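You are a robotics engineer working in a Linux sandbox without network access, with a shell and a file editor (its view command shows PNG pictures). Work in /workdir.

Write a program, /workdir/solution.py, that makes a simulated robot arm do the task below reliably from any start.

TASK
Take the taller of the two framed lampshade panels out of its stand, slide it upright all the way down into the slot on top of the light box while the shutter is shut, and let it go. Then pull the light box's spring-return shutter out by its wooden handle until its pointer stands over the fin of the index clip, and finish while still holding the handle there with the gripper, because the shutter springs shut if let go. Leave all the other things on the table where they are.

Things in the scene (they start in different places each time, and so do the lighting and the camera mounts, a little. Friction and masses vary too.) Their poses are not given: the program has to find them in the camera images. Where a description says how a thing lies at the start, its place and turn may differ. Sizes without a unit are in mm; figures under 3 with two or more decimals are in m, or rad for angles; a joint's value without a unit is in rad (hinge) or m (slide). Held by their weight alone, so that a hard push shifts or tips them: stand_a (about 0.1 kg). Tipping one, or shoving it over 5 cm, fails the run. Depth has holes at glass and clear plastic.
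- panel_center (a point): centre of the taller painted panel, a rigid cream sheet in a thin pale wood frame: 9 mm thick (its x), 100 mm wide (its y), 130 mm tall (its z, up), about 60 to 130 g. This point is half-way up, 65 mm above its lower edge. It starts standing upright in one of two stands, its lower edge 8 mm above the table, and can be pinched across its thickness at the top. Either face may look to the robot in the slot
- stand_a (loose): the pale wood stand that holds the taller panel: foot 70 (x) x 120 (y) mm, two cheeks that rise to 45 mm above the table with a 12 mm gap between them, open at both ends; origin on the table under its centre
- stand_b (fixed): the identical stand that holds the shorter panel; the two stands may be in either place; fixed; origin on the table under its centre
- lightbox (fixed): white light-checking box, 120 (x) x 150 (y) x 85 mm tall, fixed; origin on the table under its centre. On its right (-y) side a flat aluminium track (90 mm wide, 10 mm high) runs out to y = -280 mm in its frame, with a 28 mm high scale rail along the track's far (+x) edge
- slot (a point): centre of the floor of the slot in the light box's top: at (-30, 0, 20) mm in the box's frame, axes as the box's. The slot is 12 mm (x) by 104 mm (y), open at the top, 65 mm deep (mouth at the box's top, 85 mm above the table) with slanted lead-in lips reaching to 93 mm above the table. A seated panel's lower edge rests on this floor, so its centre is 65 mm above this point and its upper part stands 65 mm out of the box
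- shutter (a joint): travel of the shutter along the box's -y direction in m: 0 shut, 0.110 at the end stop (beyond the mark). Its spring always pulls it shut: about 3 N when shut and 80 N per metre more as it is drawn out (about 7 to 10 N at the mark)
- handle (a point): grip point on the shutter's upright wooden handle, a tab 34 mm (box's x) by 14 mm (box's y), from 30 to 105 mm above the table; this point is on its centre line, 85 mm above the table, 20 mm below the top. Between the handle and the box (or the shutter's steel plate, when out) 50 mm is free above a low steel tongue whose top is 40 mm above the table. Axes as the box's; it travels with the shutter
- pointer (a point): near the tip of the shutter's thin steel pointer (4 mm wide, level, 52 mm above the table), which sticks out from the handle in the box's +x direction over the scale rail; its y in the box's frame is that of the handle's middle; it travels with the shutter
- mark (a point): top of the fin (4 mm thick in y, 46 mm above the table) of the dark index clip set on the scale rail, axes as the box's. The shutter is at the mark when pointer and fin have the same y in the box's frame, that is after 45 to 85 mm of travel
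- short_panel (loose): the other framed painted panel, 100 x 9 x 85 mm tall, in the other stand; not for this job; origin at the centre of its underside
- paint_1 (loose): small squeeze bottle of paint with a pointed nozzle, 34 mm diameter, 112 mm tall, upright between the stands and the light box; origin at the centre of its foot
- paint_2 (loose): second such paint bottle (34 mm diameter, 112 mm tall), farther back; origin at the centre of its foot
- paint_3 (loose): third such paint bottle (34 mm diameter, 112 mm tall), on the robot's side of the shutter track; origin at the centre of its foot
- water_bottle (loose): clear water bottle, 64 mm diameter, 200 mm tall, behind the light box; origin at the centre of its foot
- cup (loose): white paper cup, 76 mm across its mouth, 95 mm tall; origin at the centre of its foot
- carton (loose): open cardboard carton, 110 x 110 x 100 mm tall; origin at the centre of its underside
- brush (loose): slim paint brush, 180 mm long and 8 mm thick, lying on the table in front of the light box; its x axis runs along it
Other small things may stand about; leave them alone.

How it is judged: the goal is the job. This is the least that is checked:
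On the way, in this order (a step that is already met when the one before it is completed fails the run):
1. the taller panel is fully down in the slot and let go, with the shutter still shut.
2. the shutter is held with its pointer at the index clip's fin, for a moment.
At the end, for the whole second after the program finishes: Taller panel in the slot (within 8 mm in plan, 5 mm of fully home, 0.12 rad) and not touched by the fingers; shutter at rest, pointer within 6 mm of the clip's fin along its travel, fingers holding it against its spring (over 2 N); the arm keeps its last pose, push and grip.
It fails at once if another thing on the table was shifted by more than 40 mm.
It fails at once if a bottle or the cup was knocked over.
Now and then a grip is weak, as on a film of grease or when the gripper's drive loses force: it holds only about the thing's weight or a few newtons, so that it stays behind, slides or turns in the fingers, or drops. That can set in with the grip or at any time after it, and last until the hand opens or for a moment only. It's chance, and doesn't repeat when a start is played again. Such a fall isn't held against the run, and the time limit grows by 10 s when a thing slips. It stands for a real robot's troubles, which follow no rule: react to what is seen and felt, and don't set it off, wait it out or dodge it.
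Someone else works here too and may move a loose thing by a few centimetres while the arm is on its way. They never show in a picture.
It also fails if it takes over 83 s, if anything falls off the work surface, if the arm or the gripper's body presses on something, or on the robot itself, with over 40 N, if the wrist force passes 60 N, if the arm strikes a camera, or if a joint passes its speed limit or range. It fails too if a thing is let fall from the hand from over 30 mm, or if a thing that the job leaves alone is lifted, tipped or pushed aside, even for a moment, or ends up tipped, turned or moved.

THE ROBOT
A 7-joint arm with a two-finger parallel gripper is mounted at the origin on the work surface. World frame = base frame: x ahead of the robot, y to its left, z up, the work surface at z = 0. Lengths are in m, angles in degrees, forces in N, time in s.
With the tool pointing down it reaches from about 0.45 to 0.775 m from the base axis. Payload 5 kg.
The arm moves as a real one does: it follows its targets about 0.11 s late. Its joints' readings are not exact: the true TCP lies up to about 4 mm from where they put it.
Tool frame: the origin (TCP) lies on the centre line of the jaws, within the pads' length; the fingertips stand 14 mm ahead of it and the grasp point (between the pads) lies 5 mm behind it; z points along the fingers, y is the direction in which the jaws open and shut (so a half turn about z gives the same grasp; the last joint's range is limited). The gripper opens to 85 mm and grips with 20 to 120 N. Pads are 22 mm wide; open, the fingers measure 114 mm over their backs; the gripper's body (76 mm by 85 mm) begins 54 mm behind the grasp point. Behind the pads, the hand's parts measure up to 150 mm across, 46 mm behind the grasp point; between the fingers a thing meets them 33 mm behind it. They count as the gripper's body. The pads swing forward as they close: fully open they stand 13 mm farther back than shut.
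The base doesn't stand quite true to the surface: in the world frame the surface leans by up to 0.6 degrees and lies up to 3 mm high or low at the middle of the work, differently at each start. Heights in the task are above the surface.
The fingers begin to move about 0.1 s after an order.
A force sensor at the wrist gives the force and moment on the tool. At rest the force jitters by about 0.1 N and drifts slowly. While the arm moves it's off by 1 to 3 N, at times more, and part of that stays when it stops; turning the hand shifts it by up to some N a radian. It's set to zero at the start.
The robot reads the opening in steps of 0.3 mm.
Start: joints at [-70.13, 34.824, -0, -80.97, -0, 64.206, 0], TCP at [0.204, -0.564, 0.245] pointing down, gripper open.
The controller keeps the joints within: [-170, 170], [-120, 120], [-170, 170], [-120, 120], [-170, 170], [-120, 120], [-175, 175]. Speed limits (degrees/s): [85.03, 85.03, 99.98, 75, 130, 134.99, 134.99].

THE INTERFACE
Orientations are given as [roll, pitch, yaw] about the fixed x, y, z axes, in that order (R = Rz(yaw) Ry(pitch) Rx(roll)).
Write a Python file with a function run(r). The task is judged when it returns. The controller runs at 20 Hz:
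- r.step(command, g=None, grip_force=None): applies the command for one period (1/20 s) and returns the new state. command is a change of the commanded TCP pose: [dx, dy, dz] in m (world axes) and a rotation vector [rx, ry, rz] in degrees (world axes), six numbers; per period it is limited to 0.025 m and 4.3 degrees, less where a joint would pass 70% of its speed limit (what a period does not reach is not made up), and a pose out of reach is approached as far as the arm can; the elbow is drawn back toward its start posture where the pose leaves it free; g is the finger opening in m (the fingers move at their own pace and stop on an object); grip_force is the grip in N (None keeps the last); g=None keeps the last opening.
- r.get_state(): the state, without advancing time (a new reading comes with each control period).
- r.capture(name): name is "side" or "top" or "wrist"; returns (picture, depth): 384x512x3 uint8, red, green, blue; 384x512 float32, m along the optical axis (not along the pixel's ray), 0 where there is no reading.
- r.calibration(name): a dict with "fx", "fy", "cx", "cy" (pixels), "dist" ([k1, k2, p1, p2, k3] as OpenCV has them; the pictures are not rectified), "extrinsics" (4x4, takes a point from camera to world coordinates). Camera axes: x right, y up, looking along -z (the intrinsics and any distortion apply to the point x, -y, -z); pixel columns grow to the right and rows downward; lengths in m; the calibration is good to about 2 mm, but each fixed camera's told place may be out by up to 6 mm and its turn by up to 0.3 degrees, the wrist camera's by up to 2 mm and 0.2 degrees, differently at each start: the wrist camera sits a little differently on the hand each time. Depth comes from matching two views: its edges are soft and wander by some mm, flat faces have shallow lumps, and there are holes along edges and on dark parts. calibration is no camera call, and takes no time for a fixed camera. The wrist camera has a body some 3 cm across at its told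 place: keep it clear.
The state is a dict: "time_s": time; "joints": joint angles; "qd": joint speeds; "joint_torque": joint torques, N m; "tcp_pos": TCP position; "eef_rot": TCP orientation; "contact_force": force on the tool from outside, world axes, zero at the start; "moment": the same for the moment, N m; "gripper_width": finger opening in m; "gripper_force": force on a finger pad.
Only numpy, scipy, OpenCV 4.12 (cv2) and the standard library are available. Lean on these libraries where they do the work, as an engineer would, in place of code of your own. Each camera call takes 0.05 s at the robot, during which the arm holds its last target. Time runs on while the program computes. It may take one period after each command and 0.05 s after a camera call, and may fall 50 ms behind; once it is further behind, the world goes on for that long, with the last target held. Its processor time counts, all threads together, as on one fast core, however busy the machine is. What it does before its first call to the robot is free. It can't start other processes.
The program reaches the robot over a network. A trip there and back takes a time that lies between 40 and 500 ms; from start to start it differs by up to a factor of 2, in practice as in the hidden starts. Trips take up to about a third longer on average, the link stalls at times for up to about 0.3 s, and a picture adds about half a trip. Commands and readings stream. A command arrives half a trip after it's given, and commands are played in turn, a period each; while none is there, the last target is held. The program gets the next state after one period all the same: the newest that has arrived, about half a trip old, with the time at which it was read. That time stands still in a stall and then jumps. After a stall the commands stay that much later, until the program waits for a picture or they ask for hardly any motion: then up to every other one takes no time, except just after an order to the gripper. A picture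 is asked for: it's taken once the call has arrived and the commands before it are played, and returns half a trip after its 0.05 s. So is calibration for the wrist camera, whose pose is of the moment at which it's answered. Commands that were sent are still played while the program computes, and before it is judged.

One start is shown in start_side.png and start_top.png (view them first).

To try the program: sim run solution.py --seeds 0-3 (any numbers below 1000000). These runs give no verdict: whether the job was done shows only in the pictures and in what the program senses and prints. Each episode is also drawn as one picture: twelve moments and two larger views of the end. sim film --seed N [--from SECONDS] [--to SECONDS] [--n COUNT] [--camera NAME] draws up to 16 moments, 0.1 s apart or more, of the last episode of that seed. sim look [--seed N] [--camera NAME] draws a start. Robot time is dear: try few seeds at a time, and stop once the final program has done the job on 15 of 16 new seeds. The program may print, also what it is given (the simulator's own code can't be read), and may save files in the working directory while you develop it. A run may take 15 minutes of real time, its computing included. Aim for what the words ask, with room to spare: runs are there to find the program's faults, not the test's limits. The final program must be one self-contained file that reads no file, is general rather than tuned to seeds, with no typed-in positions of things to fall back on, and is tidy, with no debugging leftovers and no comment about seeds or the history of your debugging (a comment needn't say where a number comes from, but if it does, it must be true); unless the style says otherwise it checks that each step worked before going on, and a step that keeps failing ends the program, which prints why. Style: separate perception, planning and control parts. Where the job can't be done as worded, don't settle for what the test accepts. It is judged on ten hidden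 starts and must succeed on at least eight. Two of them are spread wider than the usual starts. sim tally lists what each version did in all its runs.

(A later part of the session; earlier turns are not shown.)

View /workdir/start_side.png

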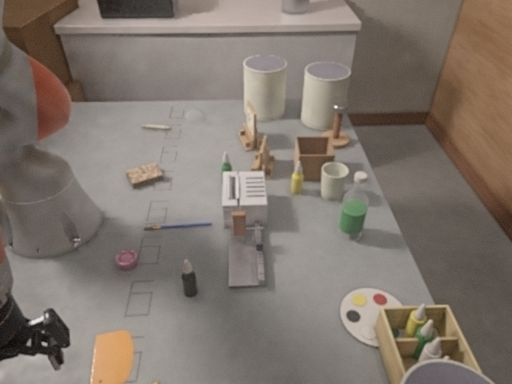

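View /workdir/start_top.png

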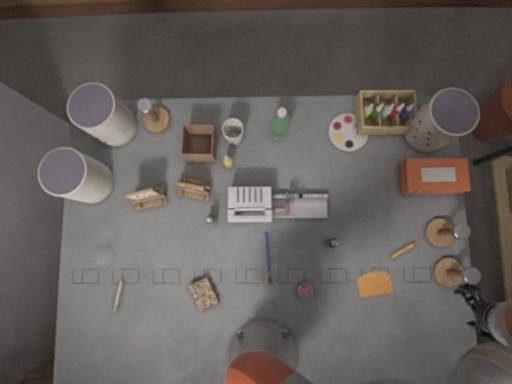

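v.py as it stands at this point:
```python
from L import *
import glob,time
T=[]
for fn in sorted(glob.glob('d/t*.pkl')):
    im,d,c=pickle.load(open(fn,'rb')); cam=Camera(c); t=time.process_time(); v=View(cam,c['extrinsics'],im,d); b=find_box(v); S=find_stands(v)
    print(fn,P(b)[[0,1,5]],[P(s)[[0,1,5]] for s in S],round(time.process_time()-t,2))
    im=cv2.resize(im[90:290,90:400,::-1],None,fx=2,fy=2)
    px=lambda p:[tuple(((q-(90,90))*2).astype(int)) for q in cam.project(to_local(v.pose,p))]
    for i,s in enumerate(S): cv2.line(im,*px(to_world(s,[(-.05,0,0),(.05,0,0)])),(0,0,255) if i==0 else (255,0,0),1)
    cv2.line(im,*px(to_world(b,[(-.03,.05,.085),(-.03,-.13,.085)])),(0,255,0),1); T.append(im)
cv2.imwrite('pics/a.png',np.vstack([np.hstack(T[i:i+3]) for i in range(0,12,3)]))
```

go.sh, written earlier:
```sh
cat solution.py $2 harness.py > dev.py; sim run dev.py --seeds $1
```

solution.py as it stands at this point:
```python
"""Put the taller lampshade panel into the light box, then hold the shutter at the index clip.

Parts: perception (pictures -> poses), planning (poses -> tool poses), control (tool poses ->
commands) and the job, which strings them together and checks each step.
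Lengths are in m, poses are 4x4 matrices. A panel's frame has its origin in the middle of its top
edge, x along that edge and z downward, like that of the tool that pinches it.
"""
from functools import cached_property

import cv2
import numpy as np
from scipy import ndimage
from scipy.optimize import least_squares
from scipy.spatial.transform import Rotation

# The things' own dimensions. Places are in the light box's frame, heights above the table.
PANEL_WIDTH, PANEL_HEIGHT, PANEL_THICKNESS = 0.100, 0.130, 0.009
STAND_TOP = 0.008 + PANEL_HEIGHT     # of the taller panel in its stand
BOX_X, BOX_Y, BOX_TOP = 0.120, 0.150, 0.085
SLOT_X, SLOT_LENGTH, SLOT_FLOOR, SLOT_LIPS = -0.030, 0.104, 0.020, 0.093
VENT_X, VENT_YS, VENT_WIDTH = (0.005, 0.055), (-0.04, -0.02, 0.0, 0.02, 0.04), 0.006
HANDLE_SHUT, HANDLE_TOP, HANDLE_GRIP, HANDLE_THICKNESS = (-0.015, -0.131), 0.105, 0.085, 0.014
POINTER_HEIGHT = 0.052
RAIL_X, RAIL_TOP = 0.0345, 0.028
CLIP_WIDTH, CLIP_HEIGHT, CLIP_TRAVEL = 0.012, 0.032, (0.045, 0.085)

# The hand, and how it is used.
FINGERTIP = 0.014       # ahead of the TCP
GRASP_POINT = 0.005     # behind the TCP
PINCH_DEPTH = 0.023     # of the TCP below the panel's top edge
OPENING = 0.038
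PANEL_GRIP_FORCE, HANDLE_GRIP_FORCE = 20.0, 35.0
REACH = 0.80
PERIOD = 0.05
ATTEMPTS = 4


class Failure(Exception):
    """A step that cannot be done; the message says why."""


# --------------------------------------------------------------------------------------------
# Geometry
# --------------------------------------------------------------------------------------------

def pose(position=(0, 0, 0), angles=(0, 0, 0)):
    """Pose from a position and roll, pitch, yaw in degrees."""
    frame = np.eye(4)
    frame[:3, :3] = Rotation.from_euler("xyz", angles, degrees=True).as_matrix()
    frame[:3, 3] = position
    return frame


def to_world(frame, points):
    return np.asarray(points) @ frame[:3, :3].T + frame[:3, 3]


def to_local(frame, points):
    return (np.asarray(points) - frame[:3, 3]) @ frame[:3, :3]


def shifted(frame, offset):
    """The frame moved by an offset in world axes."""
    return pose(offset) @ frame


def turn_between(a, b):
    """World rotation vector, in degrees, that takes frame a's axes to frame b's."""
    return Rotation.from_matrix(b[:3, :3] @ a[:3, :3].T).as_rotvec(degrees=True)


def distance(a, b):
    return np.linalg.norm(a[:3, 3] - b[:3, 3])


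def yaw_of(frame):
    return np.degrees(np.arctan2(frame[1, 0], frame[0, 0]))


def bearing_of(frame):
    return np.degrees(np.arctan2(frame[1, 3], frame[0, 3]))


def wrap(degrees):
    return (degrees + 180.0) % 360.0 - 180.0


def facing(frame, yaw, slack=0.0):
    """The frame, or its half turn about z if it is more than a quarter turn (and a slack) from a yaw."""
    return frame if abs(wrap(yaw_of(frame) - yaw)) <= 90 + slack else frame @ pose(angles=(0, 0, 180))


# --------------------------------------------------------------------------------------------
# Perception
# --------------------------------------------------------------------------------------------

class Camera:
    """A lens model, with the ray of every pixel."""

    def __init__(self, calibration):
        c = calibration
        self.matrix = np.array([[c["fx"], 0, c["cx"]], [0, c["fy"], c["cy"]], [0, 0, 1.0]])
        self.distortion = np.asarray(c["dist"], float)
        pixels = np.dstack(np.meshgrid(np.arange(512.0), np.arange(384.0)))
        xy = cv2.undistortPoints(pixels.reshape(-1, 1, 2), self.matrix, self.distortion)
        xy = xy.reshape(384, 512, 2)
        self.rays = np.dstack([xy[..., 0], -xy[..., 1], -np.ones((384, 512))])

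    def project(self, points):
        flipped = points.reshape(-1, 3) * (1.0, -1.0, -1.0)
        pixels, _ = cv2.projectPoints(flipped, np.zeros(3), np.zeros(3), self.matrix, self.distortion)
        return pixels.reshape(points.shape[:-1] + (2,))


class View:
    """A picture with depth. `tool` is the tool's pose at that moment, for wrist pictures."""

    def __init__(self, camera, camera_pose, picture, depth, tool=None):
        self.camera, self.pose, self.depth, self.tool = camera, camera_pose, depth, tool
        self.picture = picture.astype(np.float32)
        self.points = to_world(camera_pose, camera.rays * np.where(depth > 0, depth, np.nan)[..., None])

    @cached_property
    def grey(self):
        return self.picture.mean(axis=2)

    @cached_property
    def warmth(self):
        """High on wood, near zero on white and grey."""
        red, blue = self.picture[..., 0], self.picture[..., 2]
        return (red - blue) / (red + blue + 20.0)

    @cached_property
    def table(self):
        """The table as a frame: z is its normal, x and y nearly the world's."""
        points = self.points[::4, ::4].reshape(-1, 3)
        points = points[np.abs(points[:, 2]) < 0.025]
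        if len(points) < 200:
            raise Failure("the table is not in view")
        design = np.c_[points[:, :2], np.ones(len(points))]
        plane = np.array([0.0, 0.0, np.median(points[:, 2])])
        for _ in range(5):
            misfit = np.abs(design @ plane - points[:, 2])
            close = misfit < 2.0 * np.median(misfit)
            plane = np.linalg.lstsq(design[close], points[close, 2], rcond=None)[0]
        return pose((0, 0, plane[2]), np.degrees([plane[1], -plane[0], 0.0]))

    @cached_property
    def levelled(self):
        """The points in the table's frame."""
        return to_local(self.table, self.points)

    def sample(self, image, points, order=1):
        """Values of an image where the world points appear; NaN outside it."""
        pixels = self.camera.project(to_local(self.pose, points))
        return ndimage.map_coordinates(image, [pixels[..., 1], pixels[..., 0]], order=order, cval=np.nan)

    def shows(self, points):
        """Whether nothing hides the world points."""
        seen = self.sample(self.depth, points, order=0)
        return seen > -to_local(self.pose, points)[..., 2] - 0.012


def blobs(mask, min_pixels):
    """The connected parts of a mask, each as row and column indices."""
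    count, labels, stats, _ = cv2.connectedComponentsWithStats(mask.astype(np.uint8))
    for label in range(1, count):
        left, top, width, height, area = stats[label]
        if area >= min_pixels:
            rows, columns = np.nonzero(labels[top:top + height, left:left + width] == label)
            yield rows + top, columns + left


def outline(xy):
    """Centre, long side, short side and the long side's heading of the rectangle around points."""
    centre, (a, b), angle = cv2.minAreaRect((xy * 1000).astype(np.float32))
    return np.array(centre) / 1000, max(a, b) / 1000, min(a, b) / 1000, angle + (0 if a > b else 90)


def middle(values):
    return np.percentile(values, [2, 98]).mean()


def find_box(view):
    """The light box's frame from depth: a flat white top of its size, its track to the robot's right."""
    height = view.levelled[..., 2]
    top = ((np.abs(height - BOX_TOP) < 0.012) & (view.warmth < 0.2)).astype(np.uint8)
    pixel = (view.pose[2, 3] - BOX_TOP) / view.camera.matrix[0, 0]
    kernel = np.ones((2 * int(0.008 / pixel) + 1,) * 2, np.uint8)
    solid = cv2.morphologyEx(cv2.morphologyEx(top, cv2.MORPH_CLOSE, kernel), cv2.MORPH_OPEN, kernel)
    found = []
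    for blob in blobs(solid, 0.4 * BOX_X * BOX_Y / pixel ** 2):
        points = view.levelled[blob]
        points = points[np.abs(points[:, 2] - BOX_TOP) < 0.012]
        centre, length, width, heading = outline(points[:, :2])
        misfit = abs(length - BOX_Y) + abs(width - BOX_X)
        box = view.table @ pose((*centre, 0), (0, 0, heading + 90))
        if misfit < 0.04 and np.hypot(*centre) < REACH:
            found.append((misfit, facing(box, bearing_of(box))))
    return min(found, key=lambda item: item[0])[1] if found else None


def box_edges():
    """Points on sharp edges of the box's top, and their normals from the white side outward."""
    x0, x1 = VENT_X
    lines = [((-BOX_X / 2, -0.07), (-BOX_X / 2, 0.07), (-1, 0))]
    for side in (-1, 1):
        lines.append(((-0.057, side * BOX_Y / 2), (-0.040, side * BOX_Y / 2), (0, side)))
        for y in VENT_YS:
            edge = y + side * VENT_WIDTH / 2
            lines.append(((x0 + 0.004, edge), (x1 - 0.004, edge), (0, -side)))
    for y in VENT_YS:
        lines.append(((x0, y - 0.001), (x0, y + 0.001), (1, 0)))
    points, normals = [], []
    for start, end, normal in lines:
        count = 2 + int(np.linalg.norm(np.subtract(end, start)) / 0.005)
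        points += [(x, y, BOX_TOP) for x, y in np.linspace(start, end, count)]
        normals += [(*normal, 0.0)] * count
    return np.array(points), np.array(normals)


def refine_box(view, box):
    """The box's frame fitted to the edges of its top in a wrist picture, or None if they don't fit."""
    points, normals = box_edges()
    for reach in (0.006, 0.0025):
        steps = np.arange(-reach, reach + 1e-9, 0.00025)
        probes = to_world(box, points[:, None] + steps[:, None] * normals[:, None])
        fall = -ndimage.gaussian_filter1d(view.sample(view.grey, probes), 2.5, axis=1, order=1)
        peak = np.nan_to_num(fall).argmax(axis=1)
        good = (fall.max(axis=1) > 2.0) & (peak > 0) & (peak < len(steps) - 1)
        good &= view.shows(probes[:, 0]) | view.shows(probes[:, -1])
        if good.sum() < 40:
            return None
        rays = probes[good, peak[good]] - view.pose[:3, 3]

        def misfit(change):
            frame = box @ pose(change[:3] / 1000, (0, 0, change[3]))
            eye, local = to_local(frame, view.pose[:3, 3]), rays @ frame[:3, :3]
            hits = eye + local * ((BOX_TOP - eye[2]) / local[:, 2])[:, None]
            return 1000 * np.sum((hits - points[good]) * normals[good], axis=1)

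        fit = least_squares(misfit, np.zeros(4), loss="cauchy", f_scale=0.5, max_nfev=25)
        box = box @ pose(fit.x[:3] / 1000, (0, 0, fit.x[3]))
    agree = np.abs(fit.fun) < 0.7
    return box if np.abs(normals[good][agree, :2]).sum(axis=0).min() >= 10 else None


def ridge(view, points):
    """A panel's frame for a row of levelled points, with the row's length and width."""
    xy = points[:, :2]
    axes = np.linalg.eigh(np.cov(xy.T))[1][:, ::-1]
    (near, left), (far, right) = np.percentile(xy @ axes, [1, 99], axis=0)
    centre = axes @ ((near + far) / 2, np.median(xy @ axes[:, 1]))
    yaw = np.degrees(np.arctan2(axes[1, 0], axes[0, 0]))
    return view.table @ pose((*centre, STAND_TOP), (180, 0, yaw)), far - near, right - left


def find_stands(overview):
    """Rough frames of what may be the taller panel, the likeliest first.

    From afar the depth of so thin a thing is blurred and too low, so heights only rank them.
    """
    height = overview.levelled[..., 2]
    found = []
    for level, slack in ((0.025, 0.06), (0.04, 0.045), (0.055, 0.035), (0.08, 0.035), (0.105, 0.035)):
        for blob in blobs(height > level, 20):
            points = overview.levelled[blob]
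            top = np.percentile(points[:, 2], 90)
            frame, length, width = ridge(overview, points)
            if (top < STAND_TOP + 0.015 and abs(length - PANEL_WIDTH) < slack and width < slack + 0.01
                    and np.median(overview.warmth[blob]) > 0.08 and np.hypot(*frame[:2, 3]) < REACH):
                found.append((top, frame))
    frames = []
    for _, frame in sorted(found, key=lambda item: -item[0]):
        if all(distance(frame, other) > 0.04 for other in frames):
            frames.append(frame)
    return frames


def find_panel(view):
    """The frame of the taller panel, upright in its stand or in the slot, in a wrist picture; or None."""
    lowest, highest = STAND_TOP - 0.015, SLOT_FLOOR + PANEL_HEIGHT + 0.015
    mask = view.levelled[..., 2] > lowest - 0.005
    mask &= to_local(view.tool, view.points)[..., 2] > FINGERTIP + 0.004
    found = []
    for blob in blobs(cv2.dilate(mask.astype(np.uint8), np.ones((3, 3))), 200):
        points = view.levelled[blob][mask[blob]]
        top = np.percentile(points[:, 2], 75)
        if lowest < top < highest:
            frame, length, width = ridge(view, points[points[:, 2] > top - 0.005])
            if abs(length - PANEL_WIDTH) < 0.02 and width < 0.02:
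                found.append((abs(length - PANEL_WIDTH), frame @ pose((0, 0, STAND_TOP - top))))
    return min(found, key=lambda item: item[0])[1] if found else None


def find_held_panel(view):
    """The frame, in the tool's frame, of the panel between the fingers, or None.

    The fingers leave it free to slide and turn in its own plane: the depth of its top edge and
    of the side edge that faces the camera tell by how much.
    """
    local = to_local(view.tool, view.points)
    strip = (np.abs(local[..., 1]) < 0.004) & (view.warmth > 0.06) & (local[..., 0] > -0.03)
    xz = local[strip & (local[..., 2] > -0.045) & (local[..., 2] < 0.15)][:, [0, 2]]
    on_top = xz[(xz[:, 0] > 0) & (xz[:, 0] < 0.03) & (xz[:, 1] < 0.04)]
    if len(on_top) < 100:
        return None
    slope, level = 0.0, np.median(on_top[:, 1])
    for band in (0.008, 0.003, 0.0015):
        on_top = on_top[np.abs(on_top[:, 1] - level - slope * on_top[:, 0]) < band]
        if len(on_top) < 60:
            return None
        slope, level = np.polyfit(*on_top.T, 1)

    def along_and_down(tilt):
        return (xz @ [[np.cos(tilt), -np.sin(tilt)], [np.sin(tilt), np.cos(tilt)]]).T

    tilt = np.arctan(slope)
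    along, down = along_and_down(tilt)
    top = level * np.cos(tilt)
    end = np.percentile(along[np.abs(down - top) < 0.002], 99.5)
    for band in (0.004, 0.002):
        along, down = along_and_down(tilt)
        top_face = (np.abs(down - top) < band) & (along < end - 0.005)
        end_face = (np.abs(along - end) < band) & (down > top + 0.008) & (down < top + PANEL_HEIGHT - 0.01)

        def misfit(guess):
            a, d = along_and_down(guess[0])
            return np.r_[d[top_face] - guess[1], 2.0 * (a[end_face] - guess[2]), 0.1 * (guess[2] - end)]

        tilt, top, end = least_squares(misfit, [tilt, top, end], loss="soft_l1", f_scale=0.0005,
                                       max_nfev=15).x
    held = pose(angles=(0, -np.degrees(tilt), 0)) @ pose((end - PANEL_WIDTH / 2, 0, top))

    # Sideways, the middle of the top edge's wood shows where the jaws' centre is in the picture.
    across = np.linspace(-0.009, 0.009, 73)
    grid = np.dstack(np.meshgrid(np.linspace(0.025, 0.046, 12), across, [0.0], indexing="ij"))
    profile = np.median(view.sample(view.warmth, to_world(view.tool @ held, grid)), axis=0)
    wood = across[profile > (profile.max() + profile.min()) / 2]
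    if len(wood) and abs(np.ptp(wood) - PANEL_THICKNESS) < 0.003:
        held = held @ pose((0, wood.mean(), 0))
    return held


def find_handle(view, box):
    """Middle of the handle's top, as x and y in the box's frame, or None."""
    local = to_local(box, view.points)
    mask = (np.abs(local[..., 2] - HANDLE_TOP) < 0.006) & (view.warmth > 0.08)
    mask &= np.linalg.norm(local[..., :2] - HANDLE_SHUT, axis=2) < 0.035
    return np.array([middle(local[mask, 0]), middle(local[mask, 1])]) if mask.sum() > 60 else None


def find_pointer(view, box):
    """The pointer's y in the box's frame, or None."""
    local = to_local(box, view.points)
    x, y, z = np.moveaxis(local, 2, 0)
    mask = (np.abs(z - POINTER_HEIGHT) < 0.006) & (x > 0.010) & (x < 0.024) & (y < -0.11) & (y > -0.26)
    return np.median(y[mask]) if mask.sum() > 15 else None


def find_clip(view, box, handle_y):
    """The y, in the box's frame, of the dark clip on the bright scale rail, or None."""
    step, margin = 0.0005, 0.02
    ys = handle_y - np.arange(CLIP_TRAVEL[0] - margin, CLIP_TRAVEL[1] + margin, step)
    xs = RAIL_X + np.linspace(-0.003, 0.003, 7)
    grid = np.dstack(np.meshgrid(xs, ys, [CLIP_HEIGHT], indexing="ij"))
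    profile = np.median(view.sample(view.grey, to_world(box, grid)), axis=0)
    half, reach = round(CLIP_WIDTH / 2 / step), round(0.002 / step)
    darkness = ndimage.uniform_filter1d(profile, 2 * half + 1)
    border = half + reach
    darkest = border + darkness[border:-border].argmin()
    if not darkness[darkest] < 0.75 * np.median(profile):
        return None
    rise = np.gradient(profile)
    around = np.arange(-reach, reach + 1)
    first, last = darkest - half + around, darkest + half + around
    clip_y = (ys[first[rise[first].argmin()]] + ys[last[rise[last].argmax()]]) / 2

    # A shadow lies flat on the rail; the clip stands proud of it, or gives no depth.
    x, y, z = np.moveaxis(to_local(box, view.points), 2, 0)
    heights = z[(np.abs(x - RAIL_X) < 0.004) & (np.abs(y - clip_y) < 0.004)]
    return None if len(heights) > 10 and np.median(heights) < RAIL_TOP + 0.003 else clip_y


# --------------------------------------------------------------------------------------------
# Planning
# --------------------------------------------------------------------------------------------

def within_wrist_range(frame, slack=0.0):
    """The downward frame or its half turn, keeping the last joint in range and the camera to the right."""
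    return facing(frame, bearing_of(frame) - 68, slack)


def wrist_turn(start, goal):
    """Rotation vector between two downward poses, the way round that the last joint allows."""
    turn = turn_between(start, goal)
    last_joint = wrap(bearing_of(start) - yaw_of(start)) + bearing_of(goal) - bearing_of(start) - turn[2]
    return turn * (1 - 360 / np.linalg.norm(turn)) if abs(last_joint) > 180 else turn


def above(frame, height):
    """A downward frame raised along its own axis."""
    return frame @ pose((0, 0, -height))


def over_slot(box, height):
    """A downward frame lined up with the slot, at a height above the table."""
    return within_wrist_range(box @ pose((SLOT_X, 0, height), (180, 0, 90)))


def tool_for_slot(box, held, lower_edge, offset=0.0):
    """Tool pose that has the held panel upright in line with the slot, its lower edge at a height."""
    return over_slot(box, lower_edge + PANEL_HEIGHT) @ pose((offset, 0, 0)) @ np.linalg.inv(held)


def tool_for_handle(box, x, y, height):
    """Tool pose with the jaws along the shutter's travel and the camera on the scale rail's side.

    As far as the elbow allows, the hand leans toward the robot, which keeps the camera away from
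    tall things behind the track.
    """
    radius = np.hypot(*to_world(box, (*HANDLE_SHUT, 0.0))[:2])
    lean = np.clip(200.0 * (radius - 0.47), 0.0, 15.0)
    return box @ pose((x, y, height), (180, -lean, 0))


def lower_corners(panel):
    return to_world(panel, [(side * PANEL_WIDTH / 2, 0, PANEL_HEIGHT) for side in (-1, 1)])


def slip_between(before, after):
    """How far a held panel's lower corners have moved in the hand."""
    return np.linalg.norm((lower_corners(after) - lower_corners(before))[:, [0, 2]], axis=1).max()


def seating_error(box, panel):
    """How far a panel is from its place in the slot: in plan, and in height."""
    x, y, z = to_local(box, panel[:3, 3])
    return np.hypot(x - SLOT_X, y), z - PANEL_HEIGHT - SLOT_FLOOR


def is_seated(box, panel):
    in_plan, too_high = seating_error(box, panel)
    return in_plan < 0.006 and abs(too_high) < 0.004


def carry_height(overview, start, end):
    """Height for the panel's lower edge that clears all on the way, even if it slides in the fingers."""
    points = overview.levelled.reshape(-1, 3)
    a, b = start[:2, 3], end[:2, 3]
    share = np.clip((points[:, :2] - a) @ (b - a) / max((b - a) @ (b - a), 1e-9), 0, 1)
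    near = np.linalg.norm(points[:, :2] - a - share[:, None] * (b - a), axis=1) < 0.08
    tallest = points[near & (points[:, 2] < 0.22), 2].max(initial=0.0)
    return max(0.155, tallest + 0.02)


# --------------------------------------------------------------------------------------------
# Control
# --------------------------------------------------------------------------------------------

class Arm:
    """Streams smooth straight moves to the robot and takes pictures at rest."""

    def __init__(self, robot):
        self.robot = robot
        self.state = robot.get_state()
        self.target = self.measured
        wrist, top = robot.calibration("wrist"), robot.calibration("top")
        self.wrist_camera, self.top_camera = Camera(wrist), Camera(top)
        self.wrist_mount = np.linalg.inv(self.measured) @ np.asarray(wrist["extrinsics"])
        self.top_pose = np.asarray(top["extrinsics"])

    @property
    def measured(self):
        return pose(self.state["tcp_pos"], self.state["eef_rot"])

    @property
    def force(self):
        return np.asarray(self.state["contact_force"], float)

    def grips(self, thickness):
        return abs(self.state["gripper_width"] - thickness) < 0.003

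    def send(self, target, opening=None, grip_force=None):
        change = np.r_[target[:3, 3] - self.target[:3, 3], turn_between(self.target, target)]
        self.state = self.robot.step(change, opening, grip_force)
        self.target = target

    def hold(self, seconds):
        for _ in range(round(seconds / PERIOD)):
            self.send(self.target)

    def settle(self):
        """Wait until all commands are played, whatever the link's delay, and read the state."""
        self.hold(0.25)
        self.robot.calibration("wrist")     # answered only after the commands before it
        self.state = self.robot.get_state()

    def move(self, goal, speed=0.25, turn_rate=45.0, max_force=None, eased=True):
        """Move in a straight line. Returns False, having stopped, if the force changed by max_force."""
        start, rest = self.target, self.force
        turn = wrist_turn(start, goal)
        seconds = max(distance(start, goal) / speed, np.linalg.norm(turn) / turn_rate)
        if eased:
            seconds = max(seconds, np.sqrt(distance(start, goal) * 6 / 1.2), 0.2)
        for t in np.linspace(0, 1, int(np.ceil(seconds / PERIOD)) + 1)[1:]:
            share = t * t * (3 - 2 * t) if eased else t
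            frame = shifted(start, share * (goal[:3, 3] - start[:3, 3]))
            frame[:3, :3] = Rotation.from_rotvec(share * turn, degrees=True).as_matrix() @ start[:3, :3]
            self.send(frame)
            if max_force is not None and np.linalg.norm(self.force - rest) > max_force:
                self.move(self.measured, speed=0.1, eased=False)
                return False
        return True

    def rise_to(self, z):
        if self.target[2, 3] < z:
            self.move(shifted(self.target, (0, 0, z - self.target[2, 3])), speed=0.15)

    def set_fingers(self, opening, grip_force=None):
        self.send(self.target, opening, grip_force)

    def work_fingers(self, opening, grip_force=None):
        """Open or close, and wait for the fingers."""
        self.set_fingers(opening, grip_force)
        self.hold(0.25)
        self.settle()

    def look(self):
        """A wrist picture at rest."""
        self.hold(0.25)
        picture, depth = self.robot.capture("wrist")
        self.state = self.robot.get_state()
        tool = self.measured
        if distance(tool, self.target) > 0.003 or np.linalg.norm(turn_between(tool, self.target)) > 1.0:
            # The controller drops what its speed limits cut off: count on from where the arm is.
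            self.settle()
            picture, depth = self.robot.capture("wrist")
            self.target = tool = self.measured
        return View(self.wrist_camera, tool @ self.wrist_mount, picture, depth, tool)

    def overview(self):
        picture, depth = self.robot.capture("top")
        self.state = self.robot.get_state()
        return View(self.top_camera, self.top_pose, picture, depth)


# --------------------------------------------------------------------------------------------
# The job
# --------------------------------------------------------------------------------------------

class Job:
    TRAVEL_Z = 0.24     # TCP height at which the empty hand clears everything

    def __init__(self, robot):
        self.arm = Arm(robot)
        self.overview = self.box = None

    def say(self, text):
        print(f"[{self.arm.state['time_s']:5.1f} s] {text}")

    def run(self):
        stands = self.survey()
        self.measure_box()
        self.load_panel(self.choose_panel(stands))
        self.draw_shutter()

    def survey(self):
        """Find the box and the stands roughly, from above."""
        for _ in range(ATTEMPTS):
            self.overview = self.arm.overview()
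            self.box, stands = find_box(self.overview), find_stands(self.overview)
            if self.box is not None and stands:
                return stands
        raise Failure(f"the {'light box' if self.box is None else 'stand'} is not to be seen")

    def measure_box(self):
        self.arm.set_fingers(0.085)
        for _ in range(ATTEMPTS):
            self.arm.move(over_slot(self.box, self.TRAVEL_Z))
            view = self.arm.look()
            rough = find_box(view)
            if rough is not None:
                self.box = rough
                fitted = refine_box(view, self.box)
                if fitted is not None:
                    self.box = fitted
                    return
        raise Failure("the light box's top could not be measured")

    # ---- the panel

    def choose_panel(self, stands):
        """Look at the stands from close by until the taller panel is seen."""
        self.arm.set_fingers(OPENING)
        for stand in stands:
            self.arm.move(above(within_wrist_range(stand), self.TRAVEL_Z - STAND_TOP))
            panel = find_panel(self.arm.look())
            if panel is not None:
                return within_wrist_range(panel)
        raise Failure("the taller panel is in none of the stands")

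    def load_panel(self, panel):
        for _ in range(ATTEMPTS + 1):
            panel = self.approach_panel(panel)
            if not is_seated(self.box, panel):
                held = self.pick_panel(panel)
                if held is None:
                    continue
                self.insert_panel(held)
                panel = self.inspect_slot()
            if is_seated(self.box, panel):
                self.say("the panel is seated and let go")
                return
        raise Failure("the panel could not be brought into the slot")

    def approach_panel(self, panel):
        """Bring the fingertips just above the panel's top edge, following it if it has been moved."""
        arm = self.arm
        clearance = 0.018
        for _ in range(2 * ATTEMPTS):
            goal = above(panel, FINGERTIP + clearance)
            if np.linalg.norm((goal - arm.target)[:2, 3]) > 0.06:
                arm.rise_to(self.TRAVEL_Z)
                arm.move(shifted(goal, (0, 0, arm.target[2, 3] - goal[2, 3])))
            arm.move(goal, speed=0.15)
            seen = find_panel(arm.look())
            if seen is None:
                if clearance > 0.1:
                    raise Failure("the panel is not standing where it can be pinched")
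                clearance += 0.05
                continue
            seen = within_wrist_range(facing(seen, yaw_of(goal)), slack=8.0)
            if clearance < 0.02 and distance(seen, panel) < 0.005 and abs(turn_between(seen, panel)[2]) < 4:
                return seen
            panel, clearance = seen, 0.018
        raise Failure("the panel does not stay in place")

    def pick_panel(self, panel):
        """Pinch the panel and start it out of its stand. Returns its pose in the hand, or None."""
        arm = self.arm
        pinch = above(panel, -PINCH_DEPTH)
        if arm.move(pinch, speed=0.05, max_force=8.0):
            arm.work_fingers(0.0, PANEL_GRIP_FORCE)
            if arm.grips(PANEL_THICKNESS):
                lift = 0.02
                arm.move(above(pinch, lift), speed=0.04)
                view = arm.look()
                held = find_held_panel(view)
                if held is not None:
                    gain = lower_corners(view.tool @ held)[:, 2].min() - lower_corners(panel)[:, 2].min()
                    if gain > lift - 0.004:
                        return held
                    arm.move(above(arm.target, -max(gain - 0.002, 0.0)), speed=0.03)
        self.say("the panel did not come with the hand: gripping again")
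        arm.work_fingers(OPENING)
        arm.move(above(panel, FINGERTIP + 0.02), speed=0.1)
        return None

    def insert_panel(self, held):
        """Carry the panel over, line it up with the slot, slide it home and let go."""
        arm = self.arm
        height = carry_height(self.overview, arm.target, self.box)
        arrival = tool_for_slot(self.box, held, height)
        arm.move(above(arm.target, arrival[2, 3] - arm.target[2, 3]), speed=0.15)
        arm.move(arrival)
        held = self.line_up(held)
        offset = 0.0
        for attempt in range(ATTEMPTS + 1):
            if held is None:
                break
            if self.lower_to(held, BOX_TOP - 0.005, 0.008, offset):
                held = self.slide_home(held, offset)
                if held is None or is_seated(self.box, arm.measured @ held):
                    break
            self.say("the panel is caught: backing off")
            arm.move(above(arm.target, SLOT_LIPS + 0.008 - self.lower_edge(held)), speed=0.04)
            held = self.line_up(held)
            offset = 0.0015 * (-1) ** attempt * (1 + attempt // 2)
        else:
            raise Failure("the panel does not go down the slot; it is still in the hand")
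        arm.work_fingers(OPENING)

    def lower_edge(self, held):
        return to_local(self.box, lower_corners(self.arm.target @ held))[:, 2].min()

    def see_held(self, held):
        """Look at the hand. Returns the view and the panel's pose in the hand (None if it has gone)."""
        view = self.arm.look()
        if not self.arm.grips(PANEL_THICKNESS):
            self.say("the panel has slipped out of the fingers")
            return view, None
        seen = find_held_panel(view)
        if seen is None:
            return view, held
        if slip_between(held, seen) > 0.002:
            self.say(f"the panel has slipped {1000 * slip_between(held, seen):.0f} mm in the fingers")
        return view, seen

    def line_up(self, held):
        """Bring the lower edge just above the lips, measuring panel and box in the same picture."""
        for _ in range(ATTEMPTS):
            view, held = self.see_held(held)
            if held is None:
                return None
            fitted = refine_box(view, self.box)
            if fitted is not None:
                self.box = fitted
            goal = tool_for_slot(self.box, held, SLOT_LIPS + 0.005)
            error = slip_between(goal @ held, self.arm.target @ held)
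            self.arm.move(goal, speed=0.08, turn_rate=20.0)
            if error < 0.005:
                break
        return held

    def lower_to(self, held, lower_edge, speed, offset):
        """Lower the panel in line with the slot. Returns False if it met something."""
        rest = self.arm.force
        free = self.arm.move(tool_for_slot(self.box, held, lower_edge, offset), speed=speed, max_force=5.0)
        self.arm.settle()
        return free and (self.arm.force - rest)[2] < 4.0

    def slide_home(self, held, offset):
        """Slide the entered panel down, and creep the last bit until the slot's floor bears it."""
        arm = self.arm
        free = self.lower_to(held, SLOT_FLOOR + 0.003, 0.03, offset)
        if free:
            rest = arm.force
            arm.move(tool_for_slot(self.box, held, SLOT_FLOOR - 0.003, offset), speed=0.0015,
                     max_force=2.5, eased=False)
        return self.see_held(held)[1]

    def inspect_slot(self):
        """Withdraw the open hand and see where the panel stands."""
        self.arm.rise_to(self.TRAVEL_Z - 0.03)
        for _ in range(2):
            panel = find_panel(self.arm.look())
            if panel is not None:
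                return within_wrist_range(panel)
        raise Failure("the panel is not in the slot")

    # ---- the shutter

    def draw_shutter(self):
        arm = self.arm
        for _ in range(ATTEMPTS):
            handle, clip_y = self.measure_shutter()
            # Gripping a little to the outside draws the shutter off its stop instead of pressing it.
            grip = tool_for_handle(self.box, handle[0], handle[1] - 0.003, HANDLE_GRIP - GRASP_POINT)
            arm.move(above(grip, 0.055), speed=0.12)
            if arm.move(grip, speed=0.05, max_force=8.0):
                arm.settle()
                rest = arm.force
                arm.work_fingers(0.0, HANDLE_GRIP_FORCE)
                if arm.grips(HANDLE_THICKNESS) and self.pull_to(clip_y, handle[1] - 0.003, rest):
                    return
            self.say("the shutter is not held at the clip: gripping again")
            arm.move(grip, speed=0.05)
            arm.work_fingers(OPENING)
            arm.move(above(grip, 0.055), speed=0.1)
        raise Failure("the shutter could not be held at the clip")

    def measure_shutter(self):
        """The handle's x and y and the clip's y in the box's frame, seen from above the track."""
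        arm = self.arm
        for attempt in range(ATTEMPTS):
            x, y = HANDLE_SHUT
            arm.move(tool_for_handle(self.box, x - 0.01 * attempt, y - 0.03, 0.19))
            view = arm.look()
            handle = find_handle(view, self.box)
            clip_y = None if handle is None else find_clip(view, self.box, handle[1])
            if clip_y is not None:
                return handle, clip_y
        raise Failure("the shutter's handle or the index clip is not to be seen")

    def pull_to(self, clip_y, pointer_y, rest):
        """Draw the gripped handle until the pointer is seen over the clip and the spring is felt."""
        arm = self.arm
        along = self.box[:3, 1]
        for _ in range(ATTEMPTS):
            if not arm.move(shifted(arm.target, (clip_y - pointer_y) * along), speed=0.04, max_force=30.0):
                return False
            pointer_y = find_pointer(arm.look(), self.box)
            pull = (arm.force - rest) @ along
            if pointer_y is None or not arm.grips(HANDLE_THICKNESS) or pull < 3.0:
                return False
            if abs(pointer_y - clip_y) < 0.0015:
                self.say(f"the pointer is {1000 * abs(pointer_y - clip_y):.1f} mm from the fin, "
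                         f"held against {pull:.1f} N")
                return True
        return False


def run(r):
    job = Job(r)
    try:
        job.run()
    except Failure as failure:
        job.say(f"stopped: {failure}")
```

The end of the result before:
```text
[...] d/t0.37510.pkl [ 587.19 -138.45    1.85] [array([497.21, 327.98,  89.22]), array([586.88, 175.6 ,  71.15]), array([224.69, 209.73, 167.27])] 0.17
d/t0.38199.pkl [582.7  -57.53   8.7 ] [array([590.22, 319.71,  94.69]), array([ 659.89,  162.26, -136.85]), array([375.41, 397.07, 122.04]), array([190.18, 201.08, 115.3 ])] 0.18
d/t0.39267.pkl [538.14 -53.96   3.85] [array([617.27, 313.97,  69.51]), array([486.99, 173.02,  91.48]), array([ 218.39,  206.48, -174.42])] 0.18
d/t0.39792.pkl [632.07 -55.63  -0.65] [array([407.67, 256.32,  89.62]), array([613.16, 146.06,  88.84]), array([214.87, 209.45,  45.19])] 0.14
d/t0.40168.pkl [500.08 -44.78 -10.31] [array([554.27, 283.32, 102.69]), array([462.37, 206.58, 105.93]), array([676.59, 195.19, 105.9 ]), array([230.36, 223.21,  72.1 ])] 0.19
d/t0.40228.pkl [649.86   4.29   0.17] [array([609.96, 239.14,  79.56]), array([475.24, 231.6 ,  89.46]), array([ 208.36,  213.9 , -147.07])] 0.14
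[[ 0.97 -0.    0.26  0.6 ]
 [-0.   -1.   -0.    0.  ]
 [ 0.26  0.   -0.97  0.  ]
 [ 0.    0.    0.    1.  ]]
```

```bash
cd /workdir; python3 - <<'E'
s=open('solution.py').read()
def rep(a,b):
    global s
    assert s.count(a)==1,(a,s.count(a)); s=s.replace(a,b)
rep("REACH = 0.80","REACH = (0.38, 0.80)    # distances from the base at which things are looked for")
rep("np.hypot(*centre) < REACH:","in_reach(box):")
rep('''            if (top < STAND_TOP + 0.015 and abs(length - PANEL_WIDTH) < slack and width < slack + 0.01
                    and np.median(overview.warmth[blob]) > 0.08 and np.hypot(*frame[:2, 3]) < REACH):''','''            if (top < STAND_TOP + 0.015 and -0.035 < length - PANEL_WIDTH < slack and width < slack + 0.01
                    and np.median(overview.warmth[blob]) > 0.08 and in_reach(frame)):''')
rep('''def wrap(degrees):''','''def in_reach(frame):
    return REACH[0] < np.hypot(*frame[:2, 3]) < REACH[1]


def wrap(degrees):''')
open('solution.py','w').write(s)
E
python3 v.py | cut -c1-200; sh go.sh 3-8
```

```text
d/t0.34761.pkl [629.66  27.91  -6.82] [array([531.51, 285.43,  82.34]), array([664.66, 261.12,  96.34])] 0.13
d/t0.35865.pkl [478.7  -53.83 -11.98] [array([490.38, 387.84, 103.17]), array([439.15, 244.22,  80.51])] 0.13
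d/t0.36476.pkl [575.65  -8.51  -8.91] [array([455.9 , 392.39,  98.91]), array([572.92, 251.72, 121.32])] 0.12
d/t0.36665.pkl [628.07  12.19  -4.74] [array([527.75, 227.38, 106.43]), array([575.36, 392.53, 103.29])] 0.12
d/t0.36806.pkl [541.2   22.43  -7.85] [array([543.53, 379.49, 106.4 ]), array([551.87, 223.49,  91.43])] 0.13
d/t0.36875.pkl [496.99 -56.62   1.24] [array([479.7 , 211.3 ,  93.06]), array([501.81, 382.18, 109.34])] 0.13
d/t0.37510.pkl [ 587.19 -138.45    1.85] [array([497.21, 327.98,  89.22]), array([586.88, 175.6 ,  71.15])] 0.13
d/t0.38199.pkl [582.7  -57.53   8.7 ] [array([590.22, 319.71,  94.69]), array([375.41, 397.07, 122.04])] 0.12
d/t0.39267.pkl [538.14 -53.96   3.85] [array([617.27, 313.97,  69.51]), array([486.99, 173.02,  91.48])] 0.13
d/t0.39792.pkl [632.07 -55.63  -0.65] [array([407.67, 256.32,  89.62]), array([613.16, 146.06,  88.84])] 0.12
d/t0.40168.pkl [500.08 -44.78 -10.31] [array([554.27, 283.32, 102.69]), array([462.37, 206.58, 105.93]), array([676.59, 195.19, 105.9 ])] 0.15
d/t0.40228.pkl [649.86   4.29   0.17] [array([609.96, 239.14,  79.56]), array([475.24, 231.6 ,  89.46])] 0.16
seed 3: ran (29.94 s, 0.06 s of it while the program computed)
  peaks (forces smoothed over 0.04 s; joint_speed as a share of its limit): {'wrist_N': 12.19, 'joint_speed': 0.57}
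  printed:
    [ 21.7 s] the panel is seated and let go
    [ 28.6 s] the pointer is 0.1 mm from the fin, held against 7.9 N
    key 0.36875
seed 4: ran (33.56 s, 0.05 s of it while the program computed)
  peaks (forces smoothed over 0.04 s; joint_speed as a share of its limit): {'wrist_N': 15.98, 'joint_speed': 0.53}
  printed:
    [ 24.7 s] the panel is seated and let go
    [ 32.2 s] the pointer is 0.2 mm from the fin, held against 9.0 N
    key 0.36476
seed 5: ran (32.32 s, 0.06 s of it while the program computed)
  peaks (forces smoothed over 0.04 s; joint_speed as a share of its limit): {'wrist_N': 10.14, 'joint_speed': 0.53}
  printed:
    [ 23.5 s] the panel is seated and let go
    [ 31.0 s] the pointer is 0.4 mm from the fin, held against 9.1 N
    key 0.36665
seed 6: ran (32.0 s, 0.06 s of it while the program computed)
  peaks (forces smoothed over 0.04 s; joint_speed as a share of its limit): {'wrist_N': 14.16, 'joint_speed': 0.52}
  printed:
    [ 23.4 s] the panel is seated and let go
    [ 30.6 s] the pointer is 0.4 mm from the fin, held against 8.1 N
    key 0.40228
seed 7: ran (32.48 s)
  peaks (forces smoothed over 0.04 s; joint_speed as a share of its limit): {'wrist_N': 13.43, 'joint_speed': 0.52}
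  printed:
    [ 24.0 s] the panel is seated and let go
    [ 31.1 s] the pointer is 0.7 mm from the fin, held against 7.5 N
    key 0.34761
seed 8: ran (32.33 s)
  peaks (forces smoothed over 0.04 s; joint_speed as a share of its limit): {'wrist_N': 14.84, 'joint_speed': 0.58}
  printed:
    [ 12.2 s] the panel has slipped 4 mm in the fingers
    [ 23.5 s] the panel is seated and let go
    [ 31.0 s] the pointer is 1.4 mm from the fin, held against 9.0 N
    key 0.39267
seed 3 drawn, picture: /workdir/pics/film_24_3.png
seed 4 drawn, picture: /workdir/pics/film_24_4.png
seed 5 drawn, picture: /workdir/pics/film_24_5.png
seed 6 drawn, picture: /workdir/pics/film_24_6.png
seed 7 drawn, picture: /workdir/pics/film_24_7.png
seed 8 drawn, picture: /workdir/pics/film_24_8.png
6 run
```

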